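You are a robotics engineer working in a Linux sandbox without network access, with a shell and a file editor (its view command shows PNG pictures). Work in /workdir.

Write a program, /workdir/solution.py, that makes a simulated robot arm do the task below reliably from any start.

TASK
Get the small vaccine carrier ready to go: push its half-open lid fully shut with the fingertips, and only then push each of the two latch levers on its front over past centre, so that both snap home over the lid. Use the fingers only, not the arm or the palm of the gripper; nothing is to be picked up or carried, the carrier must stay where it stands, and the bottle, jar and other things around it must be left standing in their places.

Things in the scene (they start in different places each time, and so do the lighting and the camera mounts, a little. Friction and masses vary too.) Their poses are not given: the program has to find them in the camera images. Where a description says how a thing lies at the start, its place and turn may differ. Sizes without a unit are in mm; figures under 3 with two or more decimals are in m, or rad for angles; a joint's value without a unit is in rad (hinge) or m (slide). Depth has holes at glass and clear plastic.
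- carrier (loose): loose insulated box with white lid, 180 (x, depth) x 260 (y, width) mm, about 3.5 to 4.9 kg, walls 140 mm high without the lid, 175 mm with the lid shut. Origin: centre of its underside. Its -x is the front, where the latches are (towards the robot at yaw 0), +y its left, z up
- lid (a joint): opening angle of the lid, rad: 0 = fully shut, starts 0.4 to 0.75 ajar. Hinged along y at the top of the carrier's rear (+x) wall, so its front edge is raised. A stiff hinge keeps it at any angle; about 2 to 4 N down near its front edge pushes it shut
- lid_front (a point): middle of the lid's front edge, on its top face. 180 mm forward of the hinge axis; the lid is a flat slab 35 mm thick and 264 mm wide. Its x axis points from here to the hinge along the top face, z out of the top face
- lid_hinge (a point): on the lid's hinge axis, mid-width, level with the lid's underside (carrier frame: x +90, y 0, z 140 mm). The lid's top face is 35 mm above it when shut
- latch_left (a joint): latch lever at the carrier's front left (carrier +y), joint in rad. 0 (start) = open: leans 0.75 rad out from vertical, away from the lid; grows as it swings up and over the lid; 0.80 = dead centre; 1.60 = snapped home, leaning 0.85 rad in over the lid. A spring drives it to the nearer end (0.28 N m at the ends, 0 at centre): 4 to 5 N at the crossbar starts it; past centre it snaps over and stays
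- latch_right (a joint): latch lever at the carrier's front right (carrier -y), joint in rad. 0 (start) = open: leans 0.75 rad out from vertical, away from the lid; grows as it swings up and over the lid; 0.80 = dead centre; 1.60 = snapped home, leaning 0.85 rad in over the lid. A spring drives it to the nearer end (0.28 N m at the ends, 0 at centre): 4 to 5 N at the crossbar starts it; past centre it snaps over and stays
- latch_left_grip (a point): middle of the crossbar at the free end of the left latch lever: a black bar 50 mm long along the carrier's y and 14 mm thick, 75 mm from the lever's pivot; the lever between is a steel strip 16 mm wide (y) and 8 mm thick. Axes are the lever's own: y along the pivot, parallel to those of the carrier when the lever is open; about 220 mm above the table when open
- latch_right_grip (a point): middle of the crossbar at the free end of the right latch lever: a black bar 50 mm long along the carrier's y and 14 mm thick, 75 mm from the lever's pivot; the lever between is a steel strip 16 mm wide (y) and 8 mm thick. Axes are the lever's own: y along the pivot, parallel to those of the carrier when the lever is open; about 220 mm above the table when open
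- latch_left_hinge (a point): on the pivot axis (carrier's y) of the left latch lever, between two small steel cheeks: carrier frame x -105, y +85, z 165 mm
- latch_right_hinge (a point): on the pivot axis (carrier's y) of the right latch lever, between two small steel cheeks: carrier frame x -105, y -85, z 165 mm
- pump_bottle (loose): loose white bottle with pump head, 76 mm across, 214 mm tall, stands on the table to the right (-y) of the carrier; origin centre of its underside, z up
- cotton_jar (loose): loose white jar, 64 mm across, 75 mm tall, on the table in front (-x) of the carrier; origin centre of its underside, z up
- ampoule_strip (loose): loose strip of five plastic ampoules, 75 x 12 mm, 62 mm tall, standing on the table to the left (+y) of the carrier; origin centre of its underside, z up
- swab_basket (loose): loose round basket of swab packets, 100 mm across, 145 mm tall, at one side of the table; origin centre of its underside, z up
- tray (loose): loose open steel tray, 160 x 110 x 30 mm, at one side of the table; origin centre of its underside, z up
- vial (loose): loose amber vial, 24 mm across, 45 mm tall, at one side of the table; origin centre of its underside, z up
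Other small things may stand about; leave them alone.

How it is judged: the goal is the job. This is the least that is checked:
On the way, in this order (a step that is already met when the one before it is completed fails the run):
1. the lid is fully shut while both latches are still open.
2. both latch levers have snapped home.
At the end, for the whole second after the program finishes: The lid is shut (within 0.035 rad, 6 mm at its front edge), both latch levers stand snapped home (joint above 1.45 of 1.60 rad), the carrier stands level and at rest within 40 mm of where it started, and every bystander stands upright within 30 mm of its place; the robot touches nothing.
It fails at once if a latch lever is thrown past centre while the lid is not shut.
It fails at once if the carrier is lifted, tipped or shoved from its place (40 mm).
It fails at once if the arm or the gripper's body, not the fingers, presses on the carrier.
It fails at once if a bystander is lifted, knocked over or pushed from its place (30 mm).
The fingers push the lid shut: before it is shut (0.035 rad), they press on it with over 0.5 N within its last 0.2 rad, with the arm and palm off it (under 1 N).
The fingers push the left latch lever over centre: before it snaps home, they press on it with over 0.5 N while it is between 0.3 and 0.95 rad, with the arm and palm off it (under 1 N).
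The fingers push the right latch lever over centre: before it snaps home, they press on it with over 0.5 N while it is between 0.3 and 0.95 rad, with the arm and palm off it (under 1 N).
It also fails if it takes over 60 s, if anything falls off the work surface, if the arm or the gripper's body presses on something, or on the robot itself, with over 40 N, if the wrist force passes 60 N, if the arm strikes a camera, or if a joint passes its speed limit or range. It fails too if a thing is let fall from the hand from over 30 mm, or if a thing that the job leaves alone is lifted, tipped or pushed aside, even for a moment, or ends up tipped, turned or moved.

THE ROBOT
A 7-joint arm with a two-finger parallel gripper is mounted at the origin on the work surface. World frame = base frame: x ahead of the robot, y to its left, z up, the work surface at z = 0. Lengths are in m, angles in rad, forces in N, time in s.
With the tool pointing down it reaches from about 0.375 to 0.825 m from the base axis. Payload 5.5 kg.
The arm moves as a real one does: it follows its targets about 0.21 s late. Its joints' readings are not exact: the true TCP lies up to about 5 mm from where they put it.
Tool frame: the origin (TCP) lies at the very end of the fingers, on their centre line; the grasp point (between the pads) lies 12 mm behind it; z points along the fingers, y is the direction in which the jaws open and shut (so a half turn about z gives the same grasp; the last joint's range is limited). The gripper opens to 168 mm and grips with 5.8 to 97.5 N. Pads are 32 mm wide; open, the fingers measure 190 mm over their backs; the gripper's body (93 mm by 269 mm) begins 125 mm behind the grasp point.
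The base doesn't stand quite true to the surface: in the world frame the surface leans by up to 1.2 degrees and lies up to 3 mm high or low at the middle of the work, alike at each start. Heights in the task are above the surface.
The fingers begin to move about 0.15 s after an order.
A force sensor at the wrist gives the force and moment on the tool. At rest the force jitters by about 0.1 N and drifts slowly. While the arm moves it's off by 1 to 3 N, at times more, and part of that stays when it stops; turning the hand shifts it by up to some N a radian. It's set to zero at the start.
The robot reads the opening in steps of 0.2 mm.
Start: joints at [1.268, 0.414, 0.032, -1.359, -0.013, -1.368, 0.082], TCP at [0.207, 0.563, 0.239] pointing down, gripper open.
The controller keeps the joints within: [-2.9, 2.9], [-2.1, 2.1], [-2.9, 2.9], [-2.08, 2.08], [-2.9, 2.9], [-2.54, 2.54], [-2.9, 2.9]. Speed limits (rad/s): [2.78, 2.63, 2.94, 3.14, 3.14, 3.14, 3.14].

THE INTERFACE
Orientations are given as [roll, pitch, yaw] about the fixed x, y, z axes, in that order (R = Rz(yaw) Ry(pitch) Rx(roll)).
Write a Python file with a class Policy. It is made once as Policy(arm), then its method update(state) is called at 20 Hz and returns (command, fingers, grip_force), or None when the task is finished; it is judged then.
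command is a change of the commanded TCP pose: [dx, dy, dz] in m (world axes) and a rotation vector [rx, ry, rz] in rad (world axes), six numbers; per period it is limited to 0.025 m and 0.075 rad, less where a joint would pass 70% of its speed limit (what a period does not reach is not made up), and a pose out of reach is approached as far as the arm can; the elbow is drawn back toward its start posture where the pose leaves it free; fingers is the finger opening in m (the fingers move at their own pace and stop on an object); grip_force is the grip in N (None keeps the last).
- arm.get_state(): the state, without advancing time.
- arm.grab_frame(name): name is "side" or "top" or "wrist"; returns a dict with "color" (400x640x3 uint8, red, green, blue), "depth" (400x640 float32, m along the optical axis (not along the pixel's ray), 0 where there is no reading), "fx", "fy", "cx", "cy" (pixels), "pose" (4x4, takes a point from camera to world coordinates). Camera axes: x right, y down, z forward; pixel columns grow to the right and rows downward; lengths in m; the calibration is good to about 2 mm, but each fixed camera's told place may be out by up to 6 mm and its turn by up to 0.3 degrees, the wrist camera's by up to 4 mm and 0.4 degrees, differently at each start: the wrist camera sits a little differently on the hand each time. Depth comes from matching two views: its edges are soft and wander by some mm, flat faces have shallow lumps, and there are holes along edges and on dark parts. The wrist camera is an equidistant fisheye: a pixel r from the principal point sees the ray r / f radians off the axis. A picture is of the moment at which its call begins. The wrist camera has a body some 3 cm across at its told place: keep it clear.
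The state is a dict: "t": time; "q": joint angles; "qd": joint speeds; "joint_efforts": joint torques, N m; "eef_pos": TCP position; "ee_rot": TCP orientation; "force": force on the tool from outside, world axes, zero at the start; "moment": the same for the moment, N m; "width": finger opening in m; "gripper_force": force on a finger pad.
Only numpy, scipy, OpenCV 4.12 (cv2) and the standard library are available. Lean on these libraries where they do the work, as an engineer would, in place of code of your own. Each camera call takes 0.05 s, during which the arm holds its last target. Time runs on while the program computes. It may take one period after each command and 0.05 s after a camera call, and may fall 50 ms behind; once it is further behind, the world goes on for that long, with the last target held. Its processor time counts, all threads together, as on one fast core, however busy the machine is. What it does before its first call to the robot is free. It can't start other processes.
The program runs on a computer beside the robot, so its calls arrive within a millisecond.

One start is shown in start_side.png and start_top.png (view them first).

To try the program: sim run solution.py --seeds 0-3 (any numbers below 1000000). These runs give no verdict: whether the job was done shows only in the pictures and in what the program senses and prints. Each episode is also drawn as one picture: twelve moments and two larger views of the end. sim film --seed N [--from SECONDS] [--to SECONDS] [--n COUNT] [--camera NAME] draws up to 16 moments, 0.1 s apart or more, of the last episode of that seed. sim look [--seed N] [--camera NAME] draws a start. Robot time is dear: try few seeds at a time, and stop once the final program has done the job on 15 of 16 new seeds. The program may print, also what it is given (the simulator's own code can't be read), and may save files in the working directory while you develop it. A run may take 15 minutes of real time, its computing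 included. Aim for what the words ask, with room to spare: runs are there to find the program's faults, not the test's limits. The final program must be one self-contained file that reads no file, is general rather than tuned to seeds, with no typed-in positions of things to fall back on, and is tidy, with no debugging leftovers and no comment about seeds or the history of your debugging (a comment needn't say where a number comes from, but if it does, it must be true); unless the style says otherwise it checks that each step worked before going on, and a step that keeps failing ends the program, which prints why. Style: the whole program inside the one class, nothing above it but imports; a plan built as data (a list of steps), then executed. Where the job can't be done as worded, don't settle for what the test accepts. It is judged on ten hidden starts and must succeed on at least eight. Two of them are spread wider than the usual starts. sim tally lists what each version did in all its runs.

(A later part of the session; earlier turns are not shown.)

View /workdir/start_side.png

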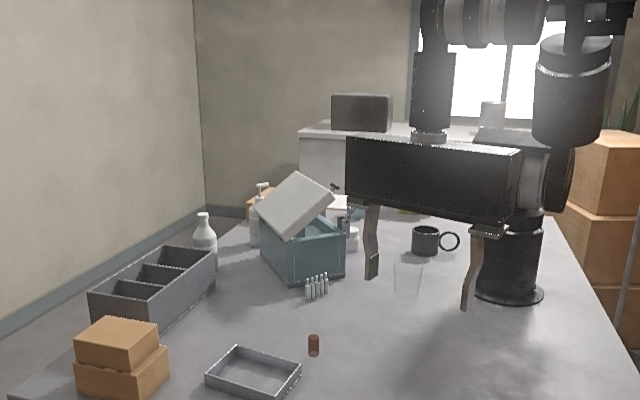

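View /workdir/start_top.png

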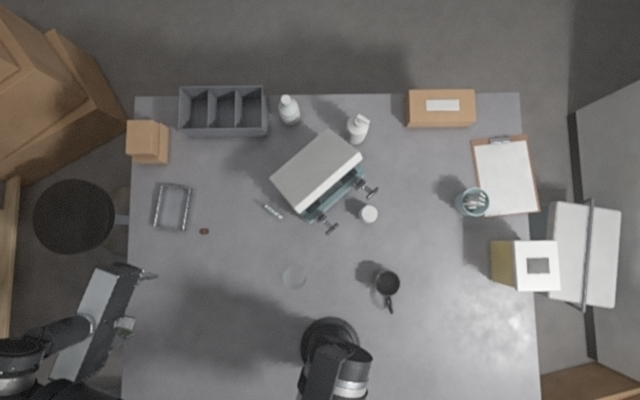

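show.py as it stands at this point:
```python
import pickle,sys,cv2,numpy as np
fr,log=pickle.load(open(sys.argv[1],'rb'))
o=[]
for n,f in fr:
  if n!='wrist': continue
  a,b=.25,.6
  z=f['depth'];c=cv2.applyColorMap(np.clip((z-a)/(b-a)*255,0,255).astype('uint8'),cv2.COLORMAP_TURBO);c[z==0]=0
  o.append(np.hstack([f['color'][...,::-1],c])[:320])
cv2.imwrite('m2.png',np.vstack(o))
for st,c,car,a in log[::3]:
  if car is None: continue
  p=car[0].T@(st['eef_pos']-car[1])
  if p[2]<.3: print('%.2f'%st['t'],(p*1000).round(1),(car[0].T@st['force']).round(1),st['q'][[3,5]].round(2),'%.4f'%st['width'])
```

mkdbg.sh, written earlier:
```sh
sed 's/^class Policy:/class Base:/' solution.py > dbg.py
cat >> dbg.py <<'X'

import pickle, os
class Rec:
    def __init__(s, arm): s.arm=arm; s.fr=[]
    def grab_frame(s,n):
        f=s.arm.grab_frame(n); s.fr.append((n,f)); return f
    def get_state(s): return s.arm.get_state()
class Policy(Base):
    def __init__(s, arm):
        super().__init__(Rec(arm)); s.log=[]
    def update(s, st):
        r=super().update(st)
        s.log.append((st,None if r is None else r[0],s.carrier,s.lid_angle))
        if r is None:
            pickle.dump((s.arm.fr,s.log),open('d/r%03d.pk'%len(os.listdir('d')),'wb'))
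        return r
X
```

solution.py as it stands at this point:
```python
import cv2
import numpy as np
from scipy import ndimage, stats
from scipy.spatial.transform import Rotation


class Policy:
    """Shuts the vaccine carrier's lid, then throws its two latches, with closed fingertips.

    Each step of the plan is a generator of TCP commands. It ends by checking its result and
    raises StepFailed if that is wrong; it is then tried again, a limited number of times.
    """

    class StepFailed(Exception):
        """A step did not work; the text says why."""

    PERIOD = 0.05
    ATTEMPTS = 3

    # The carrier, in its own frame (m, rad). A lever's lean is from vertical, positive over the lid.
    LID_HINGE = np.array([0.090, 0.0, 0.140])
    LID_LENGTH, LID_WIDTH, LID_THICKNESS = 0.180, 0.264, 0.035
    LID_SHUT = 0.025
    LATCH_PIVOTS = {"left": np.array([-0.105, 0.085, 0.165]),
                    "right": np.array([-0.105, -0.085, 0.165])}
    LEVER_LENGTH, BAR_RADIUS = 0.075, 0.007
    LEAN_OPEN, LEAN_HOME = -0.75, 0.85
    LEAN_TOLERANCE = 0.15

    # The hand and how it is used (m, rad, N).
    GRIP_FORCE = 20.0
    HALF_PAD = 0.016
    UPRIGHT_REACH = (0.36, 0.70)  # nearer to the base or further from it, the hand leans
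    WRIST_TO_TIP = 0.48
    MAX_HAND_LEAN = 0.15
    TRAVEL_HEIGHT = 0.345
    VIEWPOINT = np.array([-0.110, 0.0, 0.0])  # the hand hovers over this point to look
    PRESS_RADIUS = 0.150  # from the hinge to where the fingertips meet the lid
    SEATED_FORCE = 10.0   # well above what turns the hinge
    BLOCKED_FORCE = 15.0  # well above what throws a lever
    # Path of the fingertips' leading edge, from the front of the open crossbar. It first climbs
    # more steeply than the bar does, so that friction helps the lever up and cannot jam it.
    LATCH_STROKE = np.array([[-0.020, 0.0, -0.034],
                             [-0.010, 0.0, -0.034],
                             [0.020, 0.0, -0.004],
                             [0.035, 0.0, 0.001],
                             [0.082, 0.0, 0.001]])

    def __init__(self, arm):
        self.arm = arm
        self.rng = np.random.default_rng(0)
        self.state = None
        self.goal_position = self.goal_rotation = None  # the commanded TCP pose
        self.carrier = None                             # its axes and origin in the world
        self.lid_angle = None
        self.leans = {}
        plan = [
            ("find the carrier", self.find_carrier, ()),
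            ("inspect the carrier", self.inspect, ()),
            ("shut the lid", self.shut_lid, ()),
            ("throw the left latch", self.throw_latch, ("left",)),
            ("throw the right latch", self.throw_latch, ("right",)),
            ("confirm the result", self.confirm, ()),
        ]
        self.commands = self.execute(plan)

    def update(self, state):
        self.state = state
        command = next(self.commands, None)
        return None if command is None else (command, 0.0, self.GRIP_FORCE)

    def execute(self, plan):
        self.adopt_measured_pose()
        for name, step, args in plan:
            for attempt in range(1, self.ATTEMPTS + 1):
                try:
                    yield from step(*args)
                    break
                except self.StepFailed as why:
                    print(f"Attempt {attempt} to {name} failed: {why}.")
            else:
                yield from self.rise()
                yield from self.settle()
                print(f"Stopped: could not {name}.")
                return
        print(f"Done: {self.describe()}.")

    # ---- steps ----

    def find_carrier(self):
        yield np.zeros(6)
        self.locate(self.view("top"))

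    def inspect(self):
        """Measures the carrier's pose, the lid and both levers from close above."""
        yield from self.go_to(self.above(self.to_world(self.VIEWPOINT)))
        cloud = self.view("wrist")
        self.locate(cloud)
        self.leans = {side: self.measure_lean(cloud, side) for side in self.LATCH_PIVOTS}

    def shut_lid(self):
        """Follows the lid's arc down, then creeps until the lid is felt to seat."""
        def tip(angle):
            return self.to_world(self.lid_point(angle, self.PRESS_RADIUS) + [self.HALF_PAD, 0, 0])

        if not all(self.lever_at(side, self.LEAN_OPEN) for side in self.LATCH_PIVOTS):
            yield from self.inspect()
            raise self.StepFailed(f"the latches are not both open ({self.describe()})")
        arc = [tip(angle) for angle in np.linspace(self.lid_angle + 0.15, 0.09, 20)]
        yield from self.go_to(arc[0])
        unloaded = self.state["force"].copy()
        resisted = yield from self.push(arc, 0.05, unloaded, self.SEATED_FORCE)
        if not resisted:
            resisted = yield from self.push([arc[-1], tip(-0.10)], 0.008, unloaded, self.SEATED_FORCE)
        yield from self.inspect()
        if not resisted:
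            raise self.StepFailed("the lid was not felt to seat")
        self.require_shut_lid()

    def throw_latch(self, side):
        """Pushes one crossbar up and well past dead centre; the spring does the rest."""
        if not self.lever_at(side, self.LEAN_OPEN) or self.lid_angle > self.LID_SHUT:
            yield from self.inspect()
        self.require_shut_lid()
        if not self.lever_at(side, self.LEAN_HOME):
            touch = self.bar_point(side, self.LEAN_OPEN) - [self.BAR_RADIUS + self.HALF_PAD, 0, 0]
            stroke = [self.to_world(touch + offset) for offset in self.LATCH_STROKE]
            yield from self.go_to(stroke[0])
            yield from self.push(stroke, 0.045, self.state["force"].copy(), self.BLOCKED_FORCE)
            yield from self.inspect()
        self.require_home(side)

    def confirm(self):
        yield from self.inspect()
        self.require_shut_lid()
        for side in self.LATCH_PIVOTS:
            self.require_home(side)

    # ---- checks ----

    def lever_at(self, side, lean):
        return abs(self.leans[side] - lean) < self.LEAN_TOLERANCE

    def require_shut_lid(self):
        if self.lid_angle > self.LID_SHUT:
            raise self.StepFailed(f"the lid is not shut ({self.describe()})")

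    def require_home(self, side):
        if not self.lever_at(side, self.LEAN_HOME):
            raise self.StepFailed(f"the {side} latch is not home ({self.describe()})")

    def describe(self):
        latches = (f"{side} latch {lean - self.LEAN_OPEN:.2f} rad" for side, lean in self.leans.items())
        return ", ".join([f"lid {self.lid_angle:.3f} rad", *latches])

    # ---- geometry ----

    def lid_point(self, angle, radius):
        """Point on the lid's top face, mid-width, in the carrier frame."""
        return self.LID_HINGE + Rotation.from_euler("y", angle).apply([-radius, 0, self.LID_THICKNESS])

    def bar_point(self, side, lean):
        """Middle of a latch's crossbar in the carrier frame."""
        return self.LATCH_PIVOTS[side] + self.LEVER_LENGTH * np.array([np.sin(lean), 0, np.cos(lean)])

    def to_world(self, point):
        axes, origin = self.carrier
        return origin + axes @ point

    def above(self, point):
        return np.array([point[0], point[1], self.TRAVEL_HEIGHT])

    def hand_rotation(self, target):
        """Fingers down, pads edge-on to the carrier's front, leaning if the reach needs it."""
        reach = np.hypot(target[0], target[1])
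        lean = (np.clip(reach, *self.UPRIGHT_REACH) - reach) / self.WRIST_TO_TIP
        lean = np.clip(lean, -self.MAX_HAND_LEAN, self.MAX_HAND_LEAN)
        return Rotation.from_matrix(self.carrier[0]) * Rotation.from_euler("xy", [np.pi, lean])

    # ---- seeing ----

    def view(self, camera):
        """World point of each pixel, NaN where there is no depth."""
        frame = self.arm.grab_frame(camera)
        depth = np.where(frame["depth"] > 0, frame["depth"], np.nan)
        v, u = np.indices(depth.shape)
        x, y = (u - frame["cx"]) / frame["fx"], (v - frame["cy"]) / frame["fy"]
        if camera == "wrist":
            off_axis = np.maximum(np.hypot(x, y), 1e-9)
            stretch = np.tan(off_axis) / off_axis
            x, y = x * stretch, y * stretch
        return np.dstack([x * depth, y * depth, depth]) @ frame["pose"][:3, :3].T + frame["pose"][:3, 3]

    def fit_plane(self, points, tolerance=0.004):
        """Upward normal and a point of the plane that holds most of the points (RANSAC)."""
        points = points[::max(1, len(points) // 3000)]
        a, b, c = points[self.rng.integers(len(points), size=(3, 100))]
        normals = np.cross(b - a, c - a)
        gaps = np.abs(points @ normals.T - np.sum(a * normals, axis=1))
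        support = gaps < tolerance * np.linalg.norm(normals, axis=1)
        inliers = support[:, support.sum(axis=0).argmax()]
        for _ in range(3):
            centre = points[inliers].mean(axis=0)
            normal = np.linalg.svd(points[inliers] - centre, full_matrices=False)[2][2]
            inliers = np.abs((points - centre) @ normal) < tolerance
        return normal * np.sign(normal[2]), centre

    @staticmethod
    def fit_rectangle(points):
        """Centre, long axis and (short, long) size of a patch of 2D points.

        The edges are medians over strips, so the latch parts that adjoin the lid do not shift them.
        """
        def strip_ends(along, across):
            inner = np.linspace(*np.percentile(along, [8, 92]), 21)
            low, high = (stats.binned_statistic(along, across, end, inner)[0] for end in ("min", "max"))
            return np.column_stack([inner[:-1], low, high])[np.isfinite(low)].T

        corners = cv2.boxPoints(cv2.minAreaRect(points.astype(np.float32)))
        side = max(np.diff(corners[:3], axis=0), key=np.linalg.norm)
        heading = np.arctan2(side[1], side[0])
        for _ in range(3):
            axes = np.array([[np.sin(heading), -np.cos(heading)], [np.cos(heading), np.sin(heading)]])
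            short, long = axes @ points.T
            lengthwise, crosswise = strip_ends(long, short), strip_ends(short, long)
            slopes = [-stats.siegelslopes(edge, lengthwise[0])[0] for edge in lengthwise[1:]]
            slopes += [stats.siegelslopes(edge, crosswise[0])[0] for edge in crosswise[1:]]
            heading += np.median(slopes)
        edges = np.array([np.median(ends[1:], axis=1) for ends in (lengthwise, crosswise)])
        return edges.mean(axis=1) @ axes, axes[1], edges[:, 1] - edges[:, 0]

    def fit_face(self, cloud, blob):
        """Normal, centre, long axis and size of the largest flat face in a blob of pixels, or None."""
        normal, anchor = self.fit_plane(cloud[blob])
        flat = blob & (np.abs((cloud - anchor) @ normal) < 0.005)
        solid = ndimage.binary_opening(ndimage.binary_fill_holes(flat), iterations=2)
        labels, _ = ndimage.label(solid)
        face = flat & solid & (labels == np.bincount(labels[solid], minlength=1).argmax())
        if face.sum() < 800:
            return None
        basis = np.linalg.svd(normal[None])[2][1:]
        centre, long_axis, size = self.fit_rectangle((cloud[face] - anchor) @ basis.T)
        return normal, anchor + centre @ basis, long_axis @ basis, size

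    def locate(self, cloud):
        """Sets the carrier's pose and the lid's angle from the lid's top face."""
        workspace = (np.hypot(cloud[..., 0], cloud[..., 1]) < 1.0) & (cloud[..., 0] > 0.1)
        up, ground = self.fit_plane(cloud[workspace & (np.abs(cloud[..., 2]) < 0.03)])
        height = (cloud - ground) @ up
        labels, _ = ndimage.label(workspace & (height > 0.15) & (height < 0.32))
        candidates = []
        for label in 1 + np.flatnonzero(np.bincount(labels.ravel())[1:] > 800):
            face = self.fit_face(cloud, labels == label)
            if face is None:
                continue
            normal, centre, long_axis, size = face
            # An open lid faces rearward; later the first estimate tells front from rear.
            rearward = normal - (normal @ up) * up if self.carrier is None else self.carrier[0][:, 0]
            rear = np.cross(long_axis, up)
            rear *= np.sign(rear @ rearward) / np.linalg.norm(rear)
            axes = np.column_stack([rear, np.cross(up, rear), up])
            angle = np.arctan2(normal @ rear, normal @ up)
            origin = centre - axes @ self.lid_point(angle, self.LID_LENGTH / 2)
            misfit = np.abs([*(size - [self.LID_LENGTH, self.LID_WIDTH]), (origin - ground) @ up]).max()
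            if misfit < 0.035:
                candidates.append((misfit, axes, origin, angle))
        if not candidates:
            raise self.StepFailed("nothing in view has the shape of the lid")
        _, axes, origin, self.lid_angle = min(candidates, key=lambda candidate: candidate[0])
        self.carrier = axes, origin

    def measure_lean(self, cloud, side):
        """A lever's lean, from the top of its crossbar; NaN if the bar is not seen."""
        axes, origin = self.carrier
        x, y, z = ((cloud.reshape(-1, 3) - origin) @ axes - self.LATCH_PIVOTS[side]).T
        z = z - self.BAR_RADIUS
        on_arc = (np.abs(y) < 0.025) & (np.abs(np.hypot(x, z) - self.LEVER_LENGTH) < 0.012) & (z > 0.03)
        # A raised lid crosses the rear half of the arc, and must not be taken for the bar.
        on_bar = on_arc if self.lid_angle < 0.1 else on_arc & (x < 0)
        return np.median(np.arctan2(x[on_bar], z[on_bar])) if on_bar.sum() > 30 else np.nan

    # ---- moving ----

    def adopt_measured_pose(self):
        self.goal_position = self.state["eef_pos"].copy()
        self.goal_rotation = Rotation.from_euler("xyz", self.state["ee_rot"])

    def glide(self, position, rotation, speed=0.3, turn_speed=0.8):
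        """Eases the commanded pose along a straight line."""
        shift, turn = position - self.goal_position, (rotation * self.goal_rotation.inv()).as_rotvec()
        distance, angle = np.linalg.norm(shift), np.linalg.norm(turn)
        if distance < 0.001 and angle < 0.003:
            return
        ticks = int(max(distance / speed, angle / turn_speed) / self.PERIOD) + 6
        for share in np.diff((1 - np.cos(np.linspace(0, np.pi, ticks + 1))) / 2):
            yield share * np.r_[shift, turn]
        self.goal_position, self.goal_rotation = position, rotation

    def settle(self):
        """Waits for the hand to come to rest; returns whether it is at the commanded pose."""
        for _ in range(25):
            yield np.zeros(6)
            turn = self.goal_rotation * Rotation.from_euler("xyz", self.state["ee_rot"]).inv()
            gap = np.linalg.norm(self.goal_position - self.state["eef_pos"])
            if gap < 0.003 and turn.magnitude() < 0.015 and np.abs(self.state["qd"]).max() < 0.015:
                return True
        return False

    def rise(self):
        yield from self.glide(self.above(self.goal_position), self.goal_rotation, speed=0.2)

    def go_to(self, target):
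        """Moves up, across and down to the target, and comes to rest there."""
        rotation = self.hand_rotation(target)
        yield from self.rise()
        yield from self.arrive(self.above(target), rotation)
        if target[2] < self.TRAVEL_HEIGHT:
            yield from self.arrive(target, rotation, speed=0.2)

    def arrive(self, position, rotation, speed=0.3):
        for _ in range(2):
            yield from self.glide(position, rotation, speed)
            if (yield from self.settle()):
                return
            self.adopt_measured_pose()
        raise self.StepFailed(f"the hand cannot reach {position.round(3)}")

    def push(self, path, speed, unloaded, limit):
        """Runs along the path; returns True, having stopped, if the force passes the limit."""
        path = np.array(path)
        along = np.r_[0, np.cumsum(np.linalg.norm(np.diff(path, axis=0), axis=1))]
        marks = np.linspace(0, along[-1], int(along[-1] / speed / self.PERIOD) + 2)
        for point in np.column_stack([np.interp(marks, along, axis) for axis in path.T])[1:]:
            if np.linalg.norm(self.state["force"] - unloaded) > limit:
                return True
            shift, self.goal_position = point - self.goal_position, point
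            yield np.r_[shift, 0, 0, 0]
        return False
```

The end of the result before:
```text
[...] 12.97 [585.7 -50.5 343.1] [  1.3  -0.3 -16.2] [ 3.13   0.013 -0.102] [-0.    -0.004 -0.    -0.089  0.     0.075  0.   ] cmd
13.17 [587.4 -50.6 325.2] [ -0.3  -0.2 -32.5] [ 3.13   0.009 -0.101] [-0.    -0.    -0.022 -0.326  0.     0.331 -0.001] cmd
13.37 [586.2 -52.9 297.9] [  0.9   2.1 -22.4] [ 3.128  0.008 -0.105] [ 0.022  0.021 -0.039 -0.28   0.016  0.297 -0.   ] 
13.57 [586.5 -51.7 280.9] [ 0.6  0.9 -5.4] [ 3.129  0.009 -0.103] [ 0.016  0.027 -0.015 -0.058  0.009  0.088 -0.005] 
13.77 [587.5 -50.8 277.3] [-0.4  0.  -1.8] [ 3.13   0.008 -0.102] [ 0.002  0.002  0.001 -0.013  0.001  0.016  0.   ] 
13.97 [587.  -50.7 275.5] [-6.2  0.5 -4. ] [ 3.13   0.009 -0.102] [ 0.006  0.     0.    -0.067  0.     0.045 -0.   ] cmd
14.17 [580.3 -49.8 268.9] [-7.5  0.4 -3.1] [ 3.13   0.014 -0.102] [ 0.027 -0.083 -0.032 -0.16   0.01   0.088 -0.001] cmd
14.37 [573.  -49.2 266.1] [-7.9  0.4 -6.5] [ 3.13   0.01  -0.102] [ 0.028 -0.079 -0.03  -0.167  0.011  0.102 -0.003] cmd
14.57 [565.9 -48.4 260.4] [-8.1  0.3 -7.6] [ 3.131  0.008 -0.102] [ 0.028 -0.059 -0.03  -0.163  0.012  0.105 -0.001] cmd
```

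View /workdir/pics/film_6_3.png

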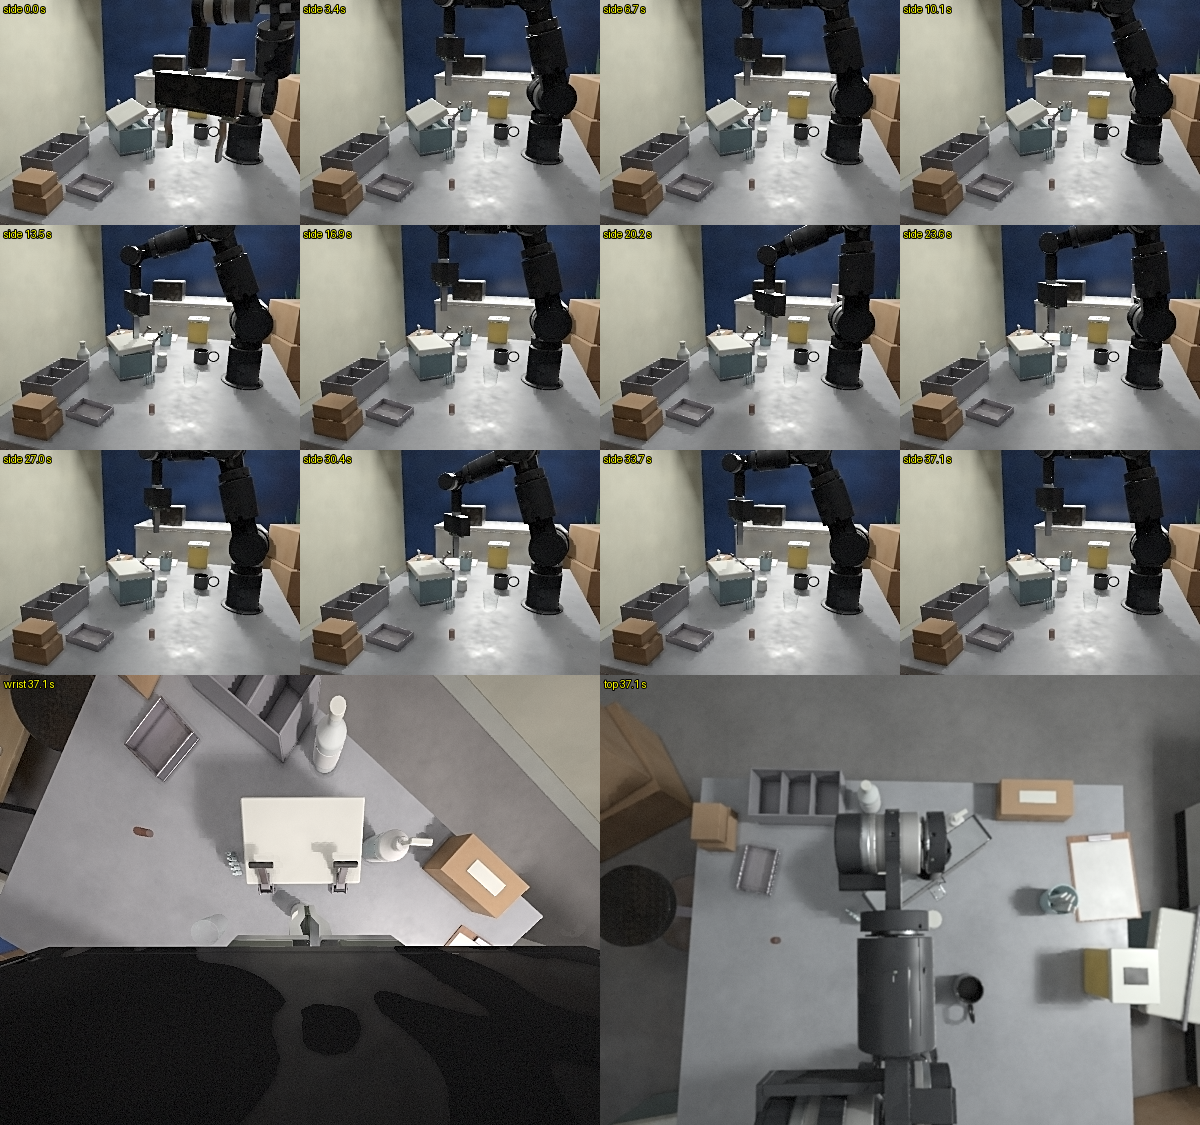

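```bash
cd /workdir; python3 - <<'E'
s=open('solution.py').read()
old=s[s.index("        for _ in range(25):"):s.index("    def rise")]
s=s.replace(old,'''        still = 0
        for _ in range(30):
            before = self.state["eef_pos"].copy()
            yield np.zeros(6)
            turn = self.goal_rotation * Rotation.from_euler("xyz", self.state["ee_rot"]).inv()
            gap, moved = np.linalg.norm([self.goal_position, before] - self.state["eef_pos"], axis=1)
            still = still + 1 if gap < 0.003 and turn.magnitude() < 0.015 and moved < 0.0004 else 0
            if still == 3:
                return True
        return False

''')
s=s.replace("tip(-0.10)], 0.008,","tip(-0.10)], 0.005,")
open('solution.py','w').write(s)
E
sh mkdbg.sh; sed 's/UPRIGHT_REACH = (0.36, 0.70)/UPRIGHT_REACH = (0.48, 0.53)/' dbg.py > lean.py; sim run lean.py --seeds 4-5; python3 show.py d/r006.pk | awk 'NR%2==0'
```

```text
seed 4: ran (31.53 s, 0.13 s of it while the program computed)
  peaks (forces smoothed over 0.04 s; joint_speed as a share of its limit): {'wrist_N': 15.09, 'joint_speed': 0.25}
  printed:
    Done: lid 0.000 rad, left latch 1.63 rad, right latch 1.61 rad.
seed 5: ran (31.31 s, 0.16 s of it while the program computed)
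  peaks (forces smoothed over 0.04 s; joint_speed as a share of its limit): {'wrist_N': 17.17, 'joint_speed': 0.23}
  printed:
    Done: lid -0.000 rad, left latch 1.62 rad, right latch 1.61 rad.
seed 4 drawn, picture: /workdir/pics/film_8_4.png
seed 5 drawn, picture: /workdir/pics/film_8_5.png
2 run
0.35 [-514.   473.   241.3] [-0.3  0.3 -1.2] [-1.35 -1.38] 0.1333
0.65 [-515.1  473.6  282.9] [ 0.4  0.5 -0.3] [-1.27 -1.47] 0.0676
6.76 [ 29.4  -0.4 281.2] [ 0.4 -1.5 -0.9] [-1.33 -1.29] 0.0004
7.06 [ 30.3   0.8 275. ] [ 0.2 -0.1  0. ] [-1.35 -1.27] 0.0004
7.36 [ 30.    0.3 272.8] [ 0.3 -0.3 -0.1] [-1.35 -1.27] 0.0004
7.66 [ 25.6  -0.9 270.9] [ 0.3 -0.1 -0.1] [-1.37 -1.26] 0.0004
7.96 [ 1.400e+01 -2.000e-01  2.638e+02] [ 0.5  0.  -0.2] [-1.42 -1.24] 0.0004
8.26 [  2.7   1.8 254.4] [3.  0.1 1.4] [-1.47 -1.21] 0.0004
8.56 [ -7.9   1.1 243.9] [3.  3.  1.5] [-1.52 -1.17] 0.0004
8.86 [-17.3   0.4 232.5] [2.2 1.4 1.9] [-1.56 -1.14] 0.0004
9.16 [-2.550e+01  2.000e-01  2.203e+02] [2.2 1.2 2.6] [-1.6  -1.11] 0.0004
9.46 [-3.250e+01  2.000e-01  2.073e+02] [2.  0.9 1.4] [-1.64 -1.07] 0.0004
9.76 [-38.3   0.2 194. ] [2.6 0.2 2.1] [-1.68 -1.04] 0.0004
10.06 [-40.2   0.2 189. ] [ 0.6 -0.4  2.2] [-1.69 -1.02] 0.0004
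10.36 [-4.060e+01  1.000e-01  1.875e+02] [-0.7  1.   2.4] [-1.69 -1.02] 0.0004
10.66 [-40.9  -0.2 185.4] [-0.6  1.4  2.2] [-1.7  -1.02] 0.0004
10.96 [-41.3  -0.4 183.7] [-0.4  1.6  2.8] [-1.7  -1.01] 0.0004
11.26 [-41.6  -0.5 182.2] [-0.   1.7  2.3] [-1.7  -1.01] 0.0004
11.56 [-42.   -0.3 180.6] [ 0.5 -1.5  2. ] [-1.71 -1.  ] 0.0004
11.86 [-42.3  -0.2 179.2] [-0.3 -2.3  2.2] [-1.71 -1.  ] 0.0004
12.16 [-42.4  -0.2 178.6] [-3.4 -3.2 16.6] [-1.71 -1.  ] 0.0004
12.46 [-44.9   0.7 195.6] [ 0.6  0.  -1.2] [-1.68 -1.05] 0.0004
12.76 [-43.3   3.1 258.2] [1.3 0.9 0. ] [-1.58 -1.19] 0.0004
16.26 [-200.1   83.8  278.9] [ 1.2 -0.2  0.5] [-1.61 -1.45] 0.0004
16.56 [-200.8   84.2  217.3] [ 1.2 -0.6 -2.2] [-1.72 -1.3 ] 0.0004
16.86 [-200.    84.8  189.3] [ 0.2 -0.6 -0.1] [-1.76 -1.23] 0.0004
17.16 [-198.8   85.4  187.2] [ 0.6 -0.4  0.4] [-1.76 -1.23] 0.0004
17.46 [-193.3   86.9  185.6] [-0.1 -0.  -0.2] [-1.75 -1.23] 0.0004
17.76 [-182.    86.   193.2] [ 0.6  0.  -1.3] [-1.71 -1.25] 0.0004
18.06 [-173.    85.2  202.6] [-2.4  0.6 -2. ] [-1.68 -1.28] 0.0004
18.36 [-163.4   84.6  212.1] [-3.   0.2 -1.9] [-1.64 -1.31] 0.0004
18.66 [-152.2   85.   218.6] [-3.4 -2.7  1.3] [-1.6  -1.33] 0.0004
18.96 [-139.    85.6  221.3] [-1.7  0.4  2.1] [-1.57 -1.34] 0.0004
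19.26 [-125.8   85.4  221.3] [ 0.4 -0.4  1. ] [-1.54 -1.35] 0.0004
19.56 [-112.6   85.3  221.4] [ 0.7 -0.3  0.1] [-1.5  -1.36] 0.0004
19.86 [-100.1   85.2  221.6] [ 0.7  0.  -0.2] [-1.47 -1.37] 0.0004
20.16 [-98.2  84.7 244.1] [ 0.5 -0.6 -1.2] [-1.42 -1.43] 0.0004
23.86 [-199.3  -86.5  285.3] [-0.5  0.7 -0.4] [-1.61 -1.53] 0.0004
24.16 [-199.9  -85.7  221.2] [ 0.6 -1.7 -1.2] [-1.72 -1.38] 0.0004
24.46 [-199.6  -85.3  190.5] [ 0.6  0.3 -0.9] [-1.77 -1.31] 0.0004
24.76 [-198.7  -84.6  187.2] [ 0.6 -0.3 -0.3] [-1.78 -1.3 ] 0.0004
25.06 [-195.8  -84.6  185.4] [-0.   0.6 -0.8] [-1.77 -1.3 ] 0.0004
25.36 [-184.4  -84.7  191.4] [-2.9 -0.7 -2.3] [-1.73 -1.32] 0.0004
25.66 [-174.4  -84.   201.1] [-1.7 -0.5 -1.8] [-1.7  -1.34] 0.0004
25.96 [-164.8  -84.2  210.5] [-2.  -0.3 -1.8] [-1.66 -1.37] 0.0004
26.26 [-153.9  -84.6  217.8] [-1.7  0.3 -1.3] [-1.62 -1.4 ] 0.0004
26.56 [-141.3  -84.7  221.2] [-1.2  0.2  1.9] [-1.58 -1.41] 0.0004
26.86 [-128.1  -84.7  221.3] [0.4 0.  0.2] [-1.55 -1.42] 0.0004
27.16 [-114.9  -84.7  221.4] [ 0.8 -0.7  0.3] [-1.52 -1.43] 0.0004
27.46 [-101.8  -84.7  221.4] [ 1.5  0.  -0.4] [-1.48 -1.44] 0.0004
27.76 [-98.6 -85.  236.5] [ 1.  -0.4 -0.6] [-1.44 -1.49] 0.0004
28.06 [-96.8 -85.5 292.4] [-0.8 -0.2  1.6] [-1.34 -1.61] 0.0004
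```

```bash
cd /workdir; sim run solution.py --seeds 100-107
```

```text
seed 100: ran (30.77 s, 0.12 s of it while the program computed)
  peaks (forces smoothed over 0.04 s; joint_speed as a share of its limit): {'wrist_N': 19.51, 'joint_speed': 0.21}
  printed:
    Done: lid -0.001 rad, left latch 1.62 rad, right latch 1.62 rad.
seed 101: ran (31.87 s, 0.07 s of it while the program computed)
  peaks (forces smoothed over 0.04 s; joint_speed as a share of its limit): {'wrist_N': 21.02, 'joint_speed': 0.22}
  printed:
    Done: lid -0.001 rad, left latch 1.60 rad, right latch 1.62 rad.
seed 102: ran (31.61 s, 0.26 s of it while the program computed)
  peaks (forces smoothed over 0.04 s; joint_speed as a share of its limit): {'wrist_N': 16.63, 'joint_speed': 0.2}
  printed:
    Done: lid -0.000 rad, left latch 1.62 rad, right latch 1.61 rad.
seed 103: ran (32.49 s, 0.19 s of it while the program computed)
  peaks (forces smoothed over 0.04 s; joint_speed as a share of its limit): {'wrist_N': 20.11, 'joint_speed': 0.27}
  printed:
    Done: lid -0.001 rad, left latch 1.62 rad, right latch 1.63 rad.
seed 104: ran (31.2 s)
  peaks (forces smoothed over 0.04 s; joint_speed as a share of its limit): {'wrist_N': 16.29, 'joint_speed': 0.25}
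  printed:
    Done: lid -0.001 rad, left latch 1.62 rad, right latch 1.61 rad.
seed 105: ran (31.95 s)
  peaks (forces smoothed over 0.04 s; joint_speed as a share of its limit): {'wrist_N': 22.04, 'joint_speed': 0.23}
  printed:
    Done: lid -0.001 rad, left latch 1.61 rad, right latch 1.62 rad.
seed 106: ran (32.5 s, 0.05 s of it while the program computed)
  peaks (forces smoothed over 0.04 s; joint_speed as a share of its limit): {'wrist_N': 21.98, 'joint_speed': 0.27}
  printed:
    Done: lid -0.001 rad, left latch 1.62 rad, right latch 1.62 rad.
seed 107: ran (31.29 s, 0.14 s of it while the program computed)
  peaks (forces smoothed over 0.04 s; joint_speed as a share of its limit): {'wrist_N': 18.83, 'joint_speed': 0.25}
  printed:
    Done: lid 0.000 rad, left latch 1.61 rad, right latch 1.63 rad.
seed 100 drawn, picture: /workdir/pics/film_16_100.png
seed 101 drawn, picture: /workdir/pics/film_16_101.png
seed 102 drawn, picture: /workdir/pics/film_16_102.png
seed 103 drawn, picture: /workdir/pics/film_16_103.png
seed 104 drawn, picture: /workdir/pics/film_16_104.png
seed 105 drawn, picture: /workdir/pics/film_16_105.png
seed 106 drawn, picture: /workdir/pics/film_16_106.png
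seed 107 drawn, picture: /workdir/pics/film_16_107.png
8 run
```

```bash
cd /workdir; sim run solution.py --seeds 108-115; python3 - <<'E'
import cv2,glob,numpy as np
for k,rng in enumerate((range(100,108),range(108,116))):
  t=[]
  for s in rng:
    im=cv2.imread(glob.glob(f'pics/film_*_{s}.png')[0])
    a=np.vstack([im[0:225,0:300],im[450:675,900:1200]])
    t.append(np.hstack([a,im[675:1125,0:600]])[:450])
  cv2.imwrite(f'e{k}.png',np.vstack([np.hstack(t[i:i+2]) for i in range(0,8,2)]))
E
```

View /workdir/e0.png

View /workdir/e1.png

```text
seed 108: ran (30.81 s, 0.21 s of it while the program computed)
  peaks (forces smoothed over 0.04 s; joint_speed as a share of its limit): {'wrist_N': 18.9, 'joint_speed': 0.25}
  printed:
    Done: lid -0.001 rad, left latch 1.62 rad, right latch 1.60 rad.
seed 109: ran (32.55 s, 0.05 s of it while the program computed)
  peaks (forces smoothed over 0.04 s; joint_speed as a share of its limit): {'wrist_N': 17.52, 'joint_speed': 0.25}
  printed:
    Done: lid 0.000 rad, left latch 1.62 rad, right latch 1.61 rad.
seed 110: ran (31.95 s, 0.05 s of it while the program computed)
  peaks (forces smoothed over 0.04 s; joint_speed as a share of its limit): {'wrist_N': 21.03, 'joint_speed': 0.24}
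  printed:
    Done: lid 0.001 rad, left latch 1.63 rad, right latch 1.62 rad.
seed 111: ran (32.82 s, 0.12 s of it while the program computed)
  peaks (forces smoothed over 0.04 s; joint_speed as a share of its limit): {'wrist_N': 21.91, 'joint_speed': 0.29}
  printed:
    Done: lid 0.000 rad, left latch 1.62 rad, right latch 1.62 rad.
seed 112: ran (32.26 s, 0.11 s of it while the program computed)
  peaks (forces smoothed over 0.04 s; joint_speed as a share of its limit): {'wrist_N': 17.56, 'joint_speed': 0.26}
  printed:
    Done: lid 0.001 rad, left latch 1.61 rad, right latch 1.61 rad.
seed 113: ran (32.94 s, 0.24 s of it while the program computed)
  peaks (forces smoothed over 0.04 s; joint_speed as a share of its limit): {'wrist_N': 17.18, 'joint_speed': 0.27}
  printed:
    Done: lid 0.000 rad, left latch 1.63 rad, right latch 1.62 rad.
seed 114: ran (32.02 s, 0.12 s of it while the program computed)
  peaks (forces smoothed over 0.04 s; joint_speed as a share of its limit): {'wrist_N': 22.06, 'joint_speed': 0.3}
  printed:
    Done: lid 0.001 rad, left latch 1.62 rad, right latch 1.61 rad.
seed 115: ran (31.53 s, 0.13 s of it while the program computed)
  peaks (forces smoothed over 0.04 s; joint_speed as a share of its limit): {'wrist_N': 18.01, 'joint_speed': 0.27}
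  printed:
    Done: lid -0.001 rad, left latch 1.61 rad, right latch 1.62 rad.
seed 108 drawn, picture: /workdir/pics/film_24_108.png
seed 109 drawn, picture: /workdir/pics/film_24_109.png
seed 110 drawn, picture: /workdir/pics/film_24_110.png
seed 111 drawn, picture: /workdir/pics/film_24_111.png
seed 112 drawn, picture: /workdir/pics/film_24_112.png
seed 113 drawn, picture: /workdir/pics/film_24_113.png
seed 114 drawn, picture: /workdir/pics/film_24_114.png
seed 115 drawn, picture: /workdir/pics/film_24_115.png
8 run
```

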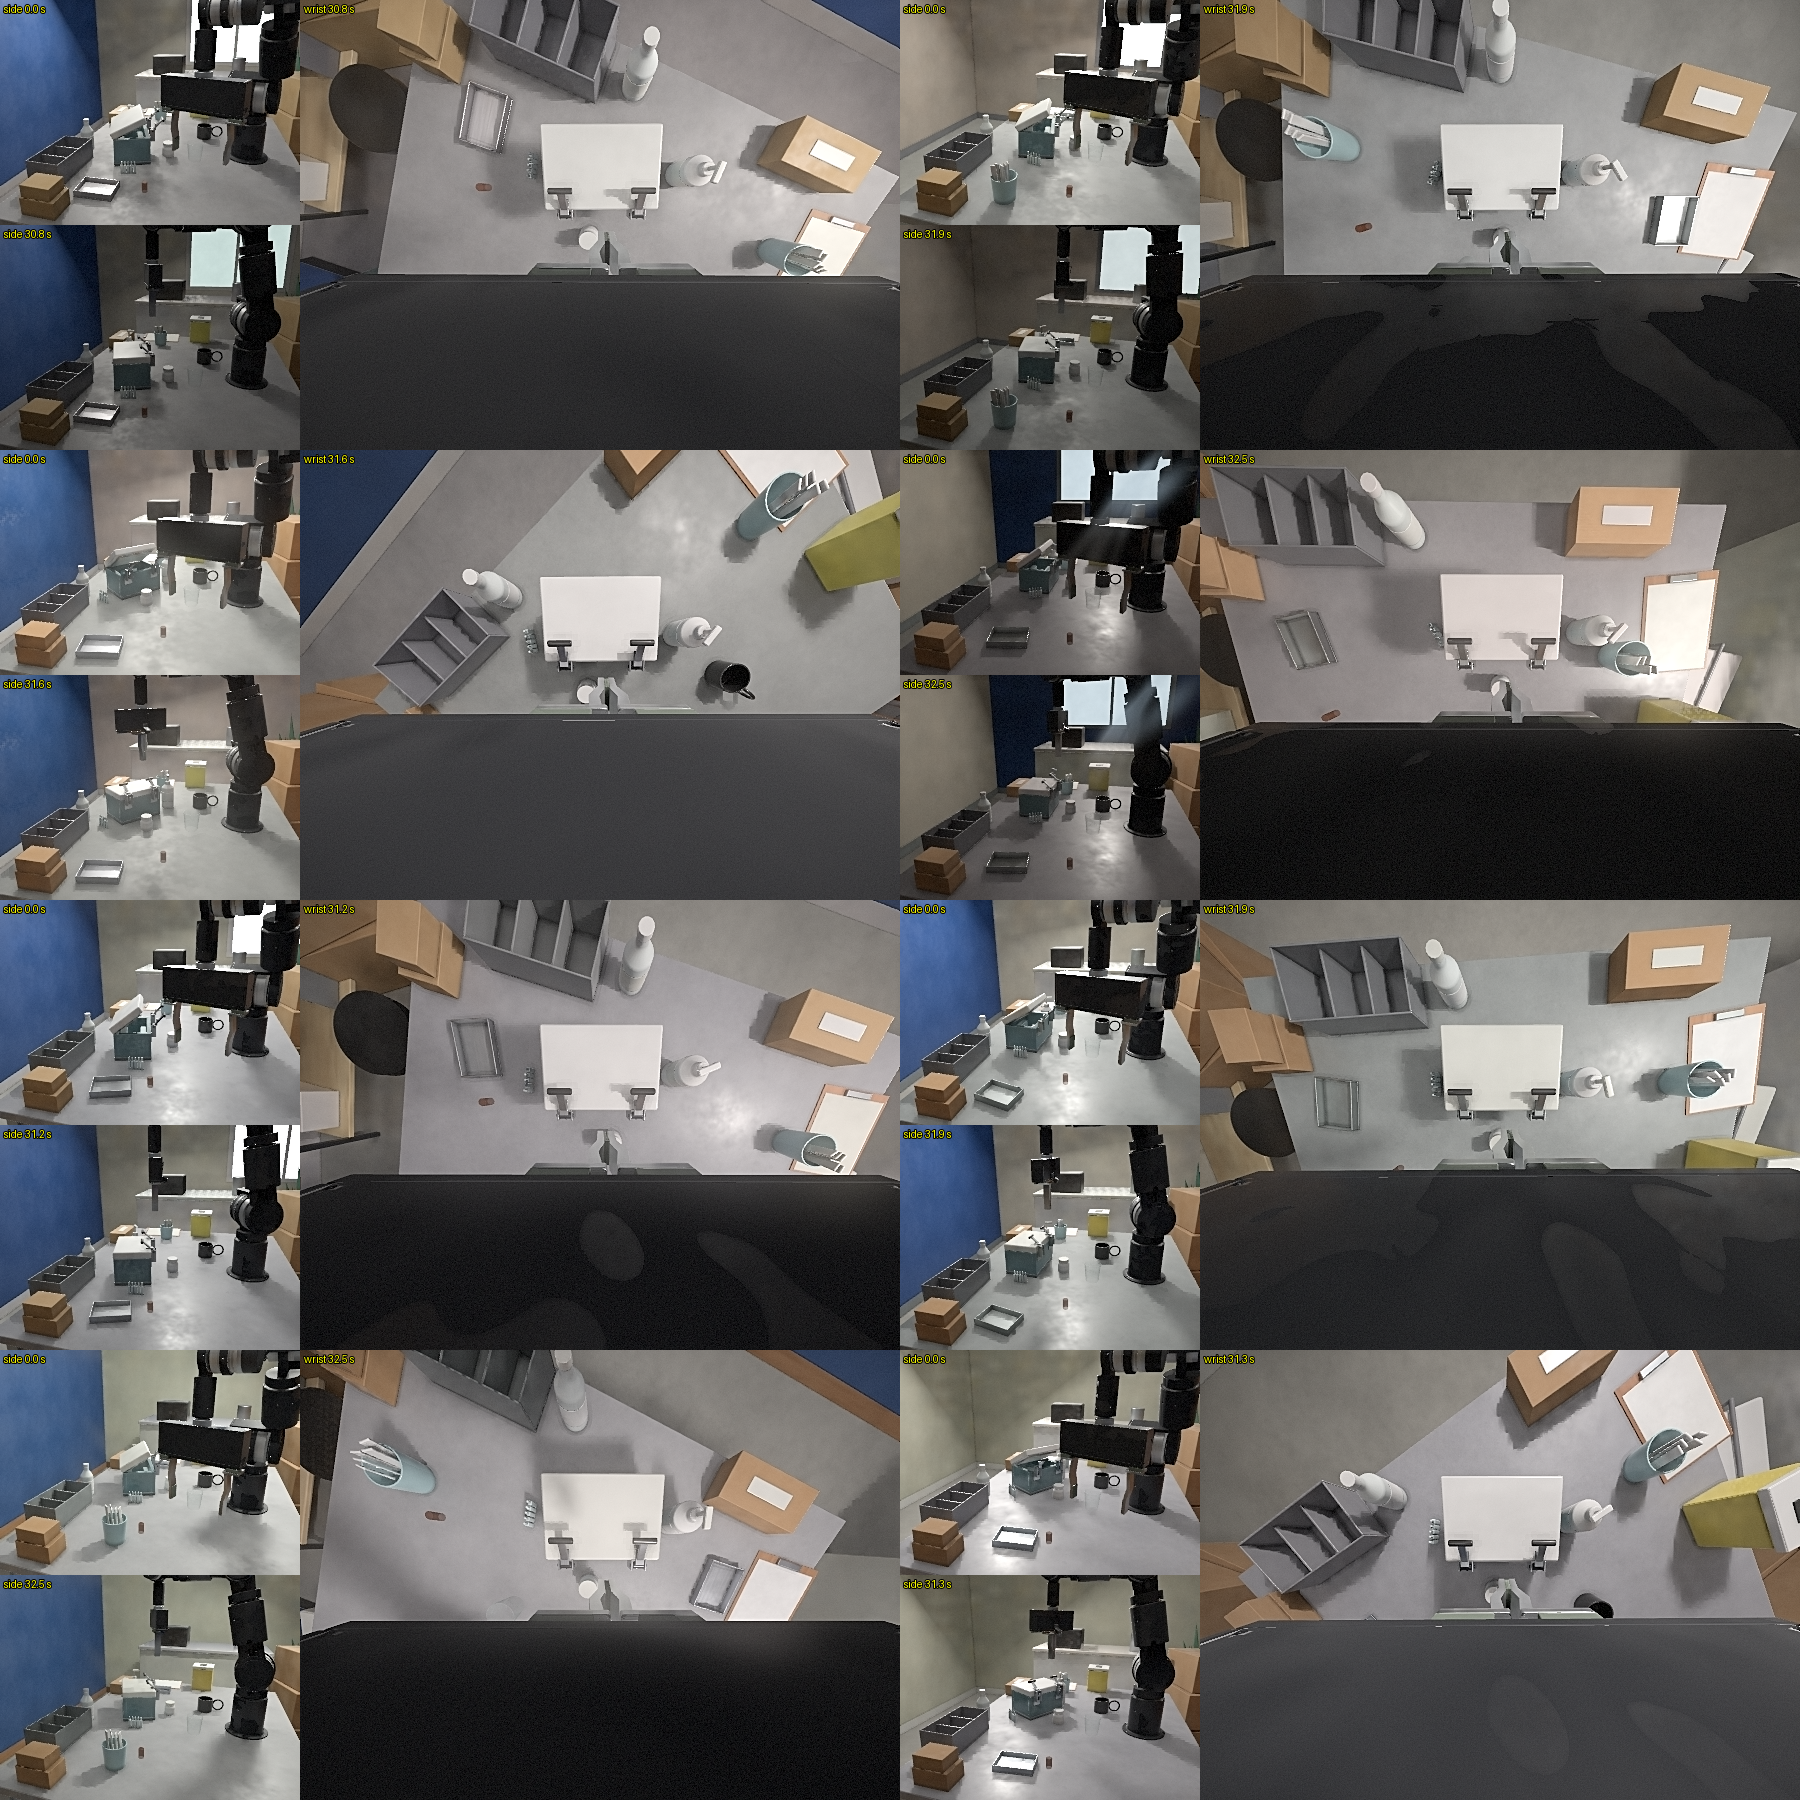

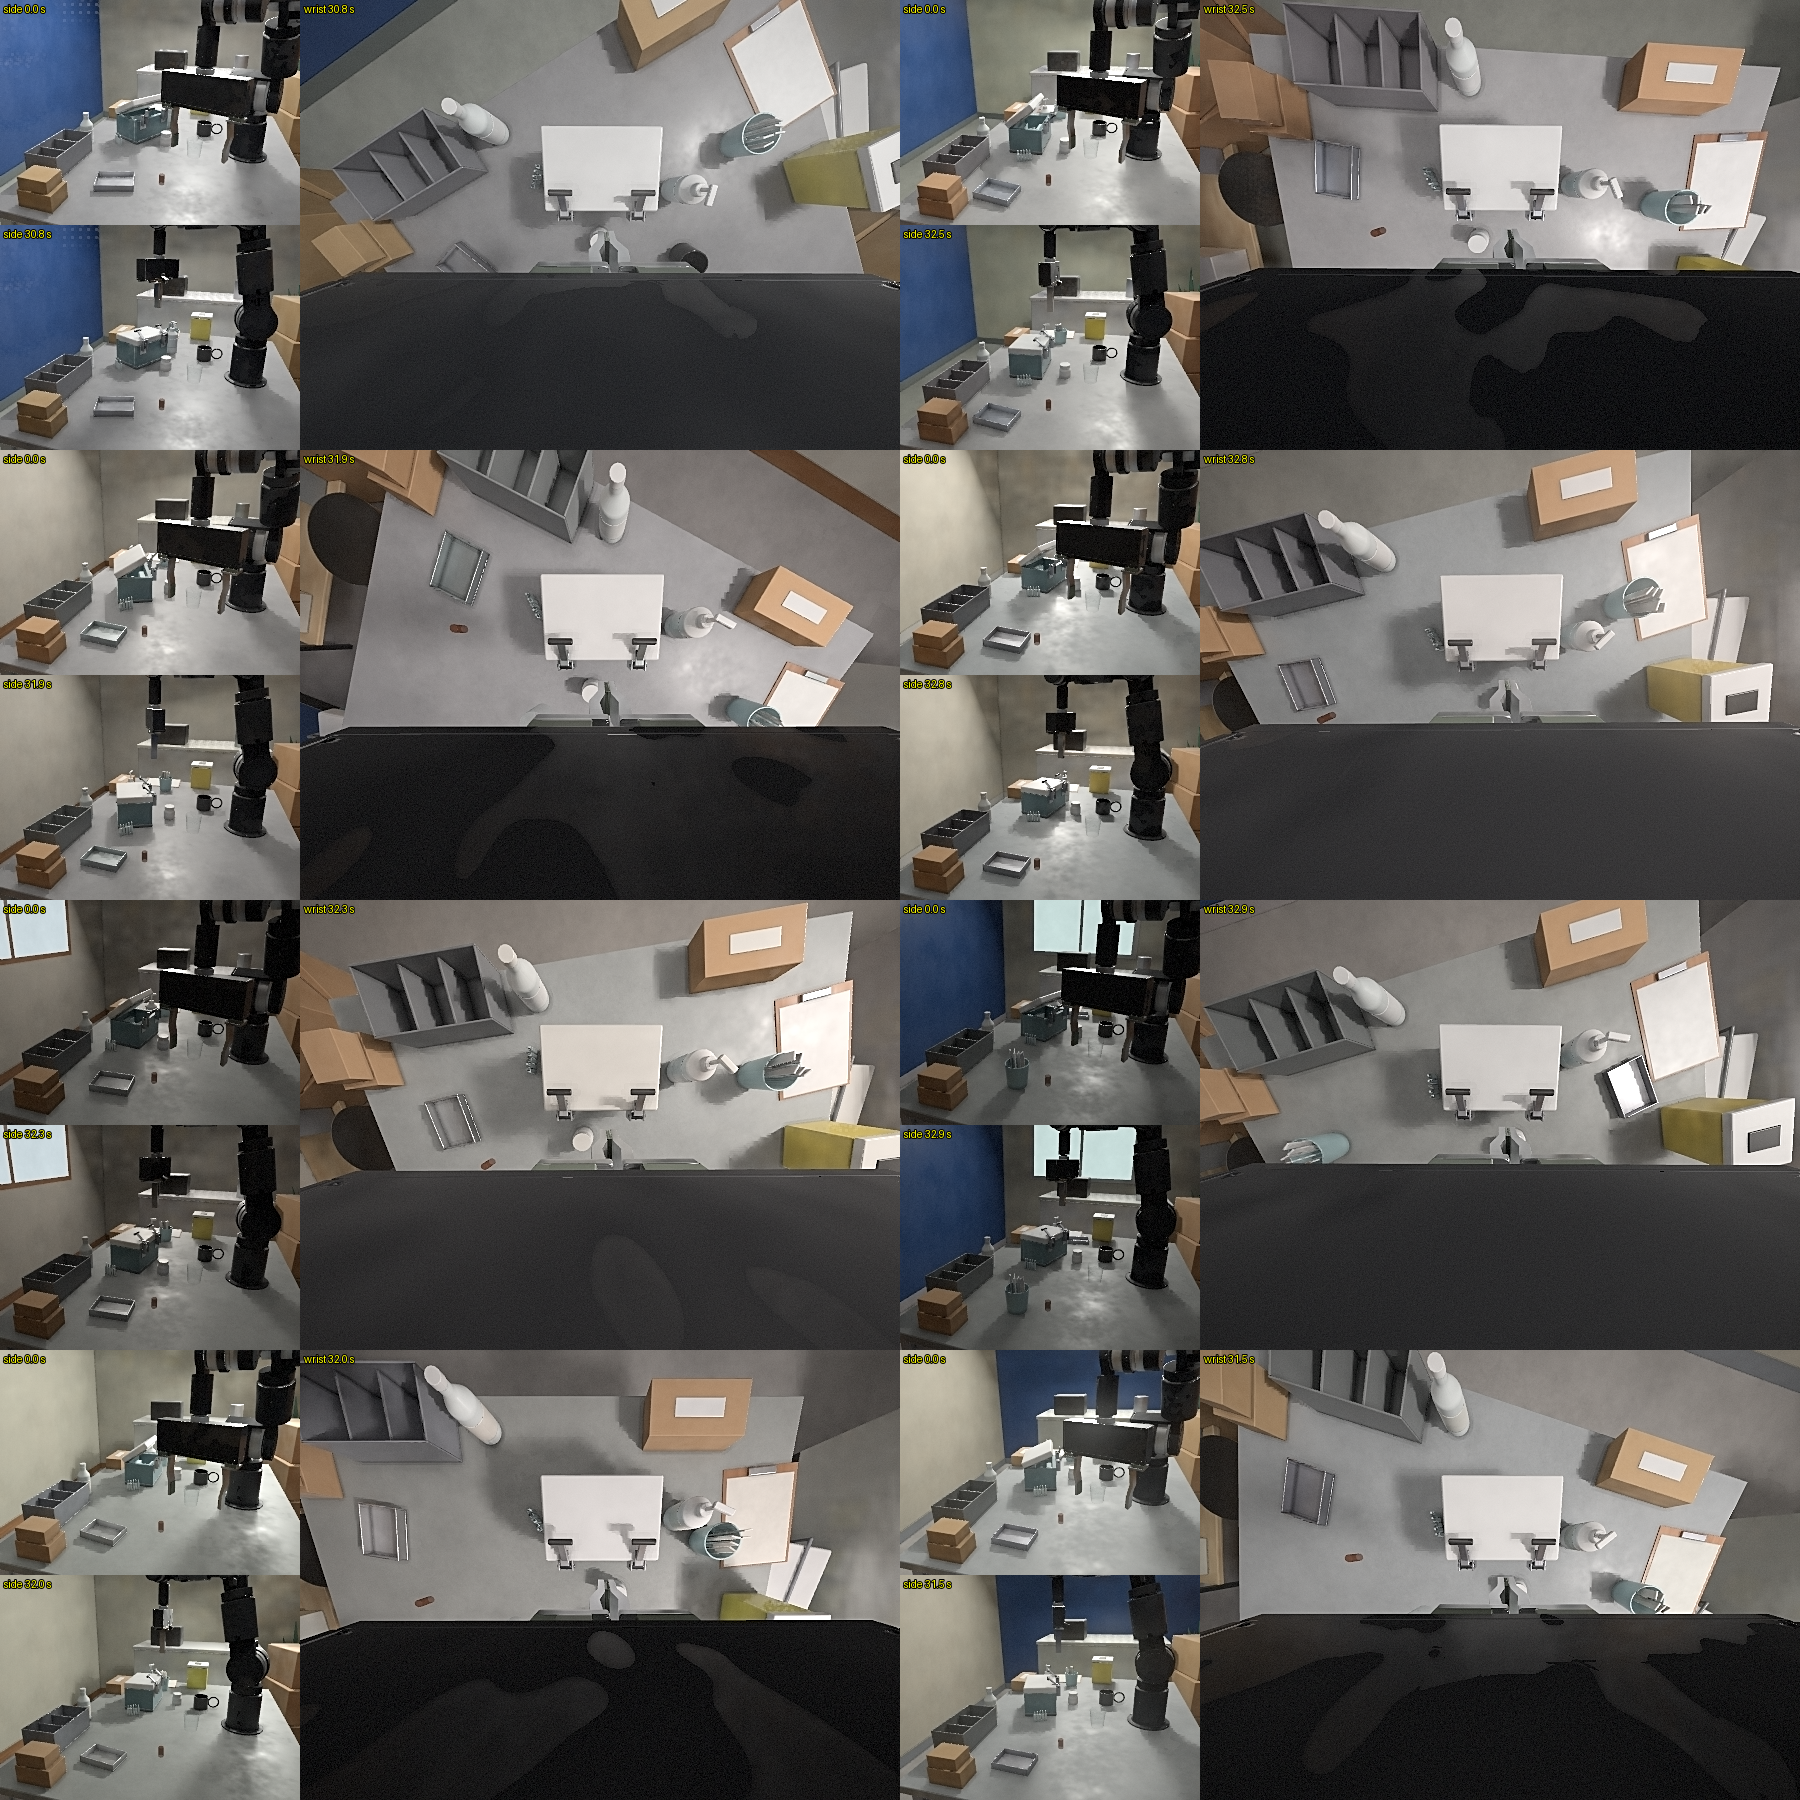

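```bash
cd /workdir; sim tally; rm -rf d dbg.py lean.py probe.py off.py show.py kin.py mkdbg.sh m.png m2.png e0.png e1.png __pycache__; ls; grep -n "print\|seed" solution.py
```

```text
version 1, probe.py: 1 runs, on seeds 0; peak wrist force 0 N, highest fall 0 mm, largest shift of a thing to be left alone 0 mm
version 2, dbg.py: 1 runs, on seeds 0; peak wrist force 21 N, highest fall 0 mm, largest shift of a thing to be left alone 0 mm
version 3, dbg.py: 4 runs, on seeds 0-3; peak wrist force 27 N, highest fall 0 mm, largest shift of a thing to be left alone 0 mm
version 4, lean.py: 2 runs, on seeds 4-5; peak wrist force 17 N, highest fall 0 mm, largest shift of a thing to be left alone 0 mm
version 5, solution.py as it stands: 16 runs, on seeds 100-115; peak wrist force 22 N, highest fall 0 mm, largest shift of a thing to be left alone 0 mm
pics
solution.py
start_side.png
start_top.png
80:                    print(f"Attempt {attempt} to {name} failed: {why}.")
84:                print(f"Stopped: could not {name}.")
86:        print(f"Done: {self.describe()}.")
```

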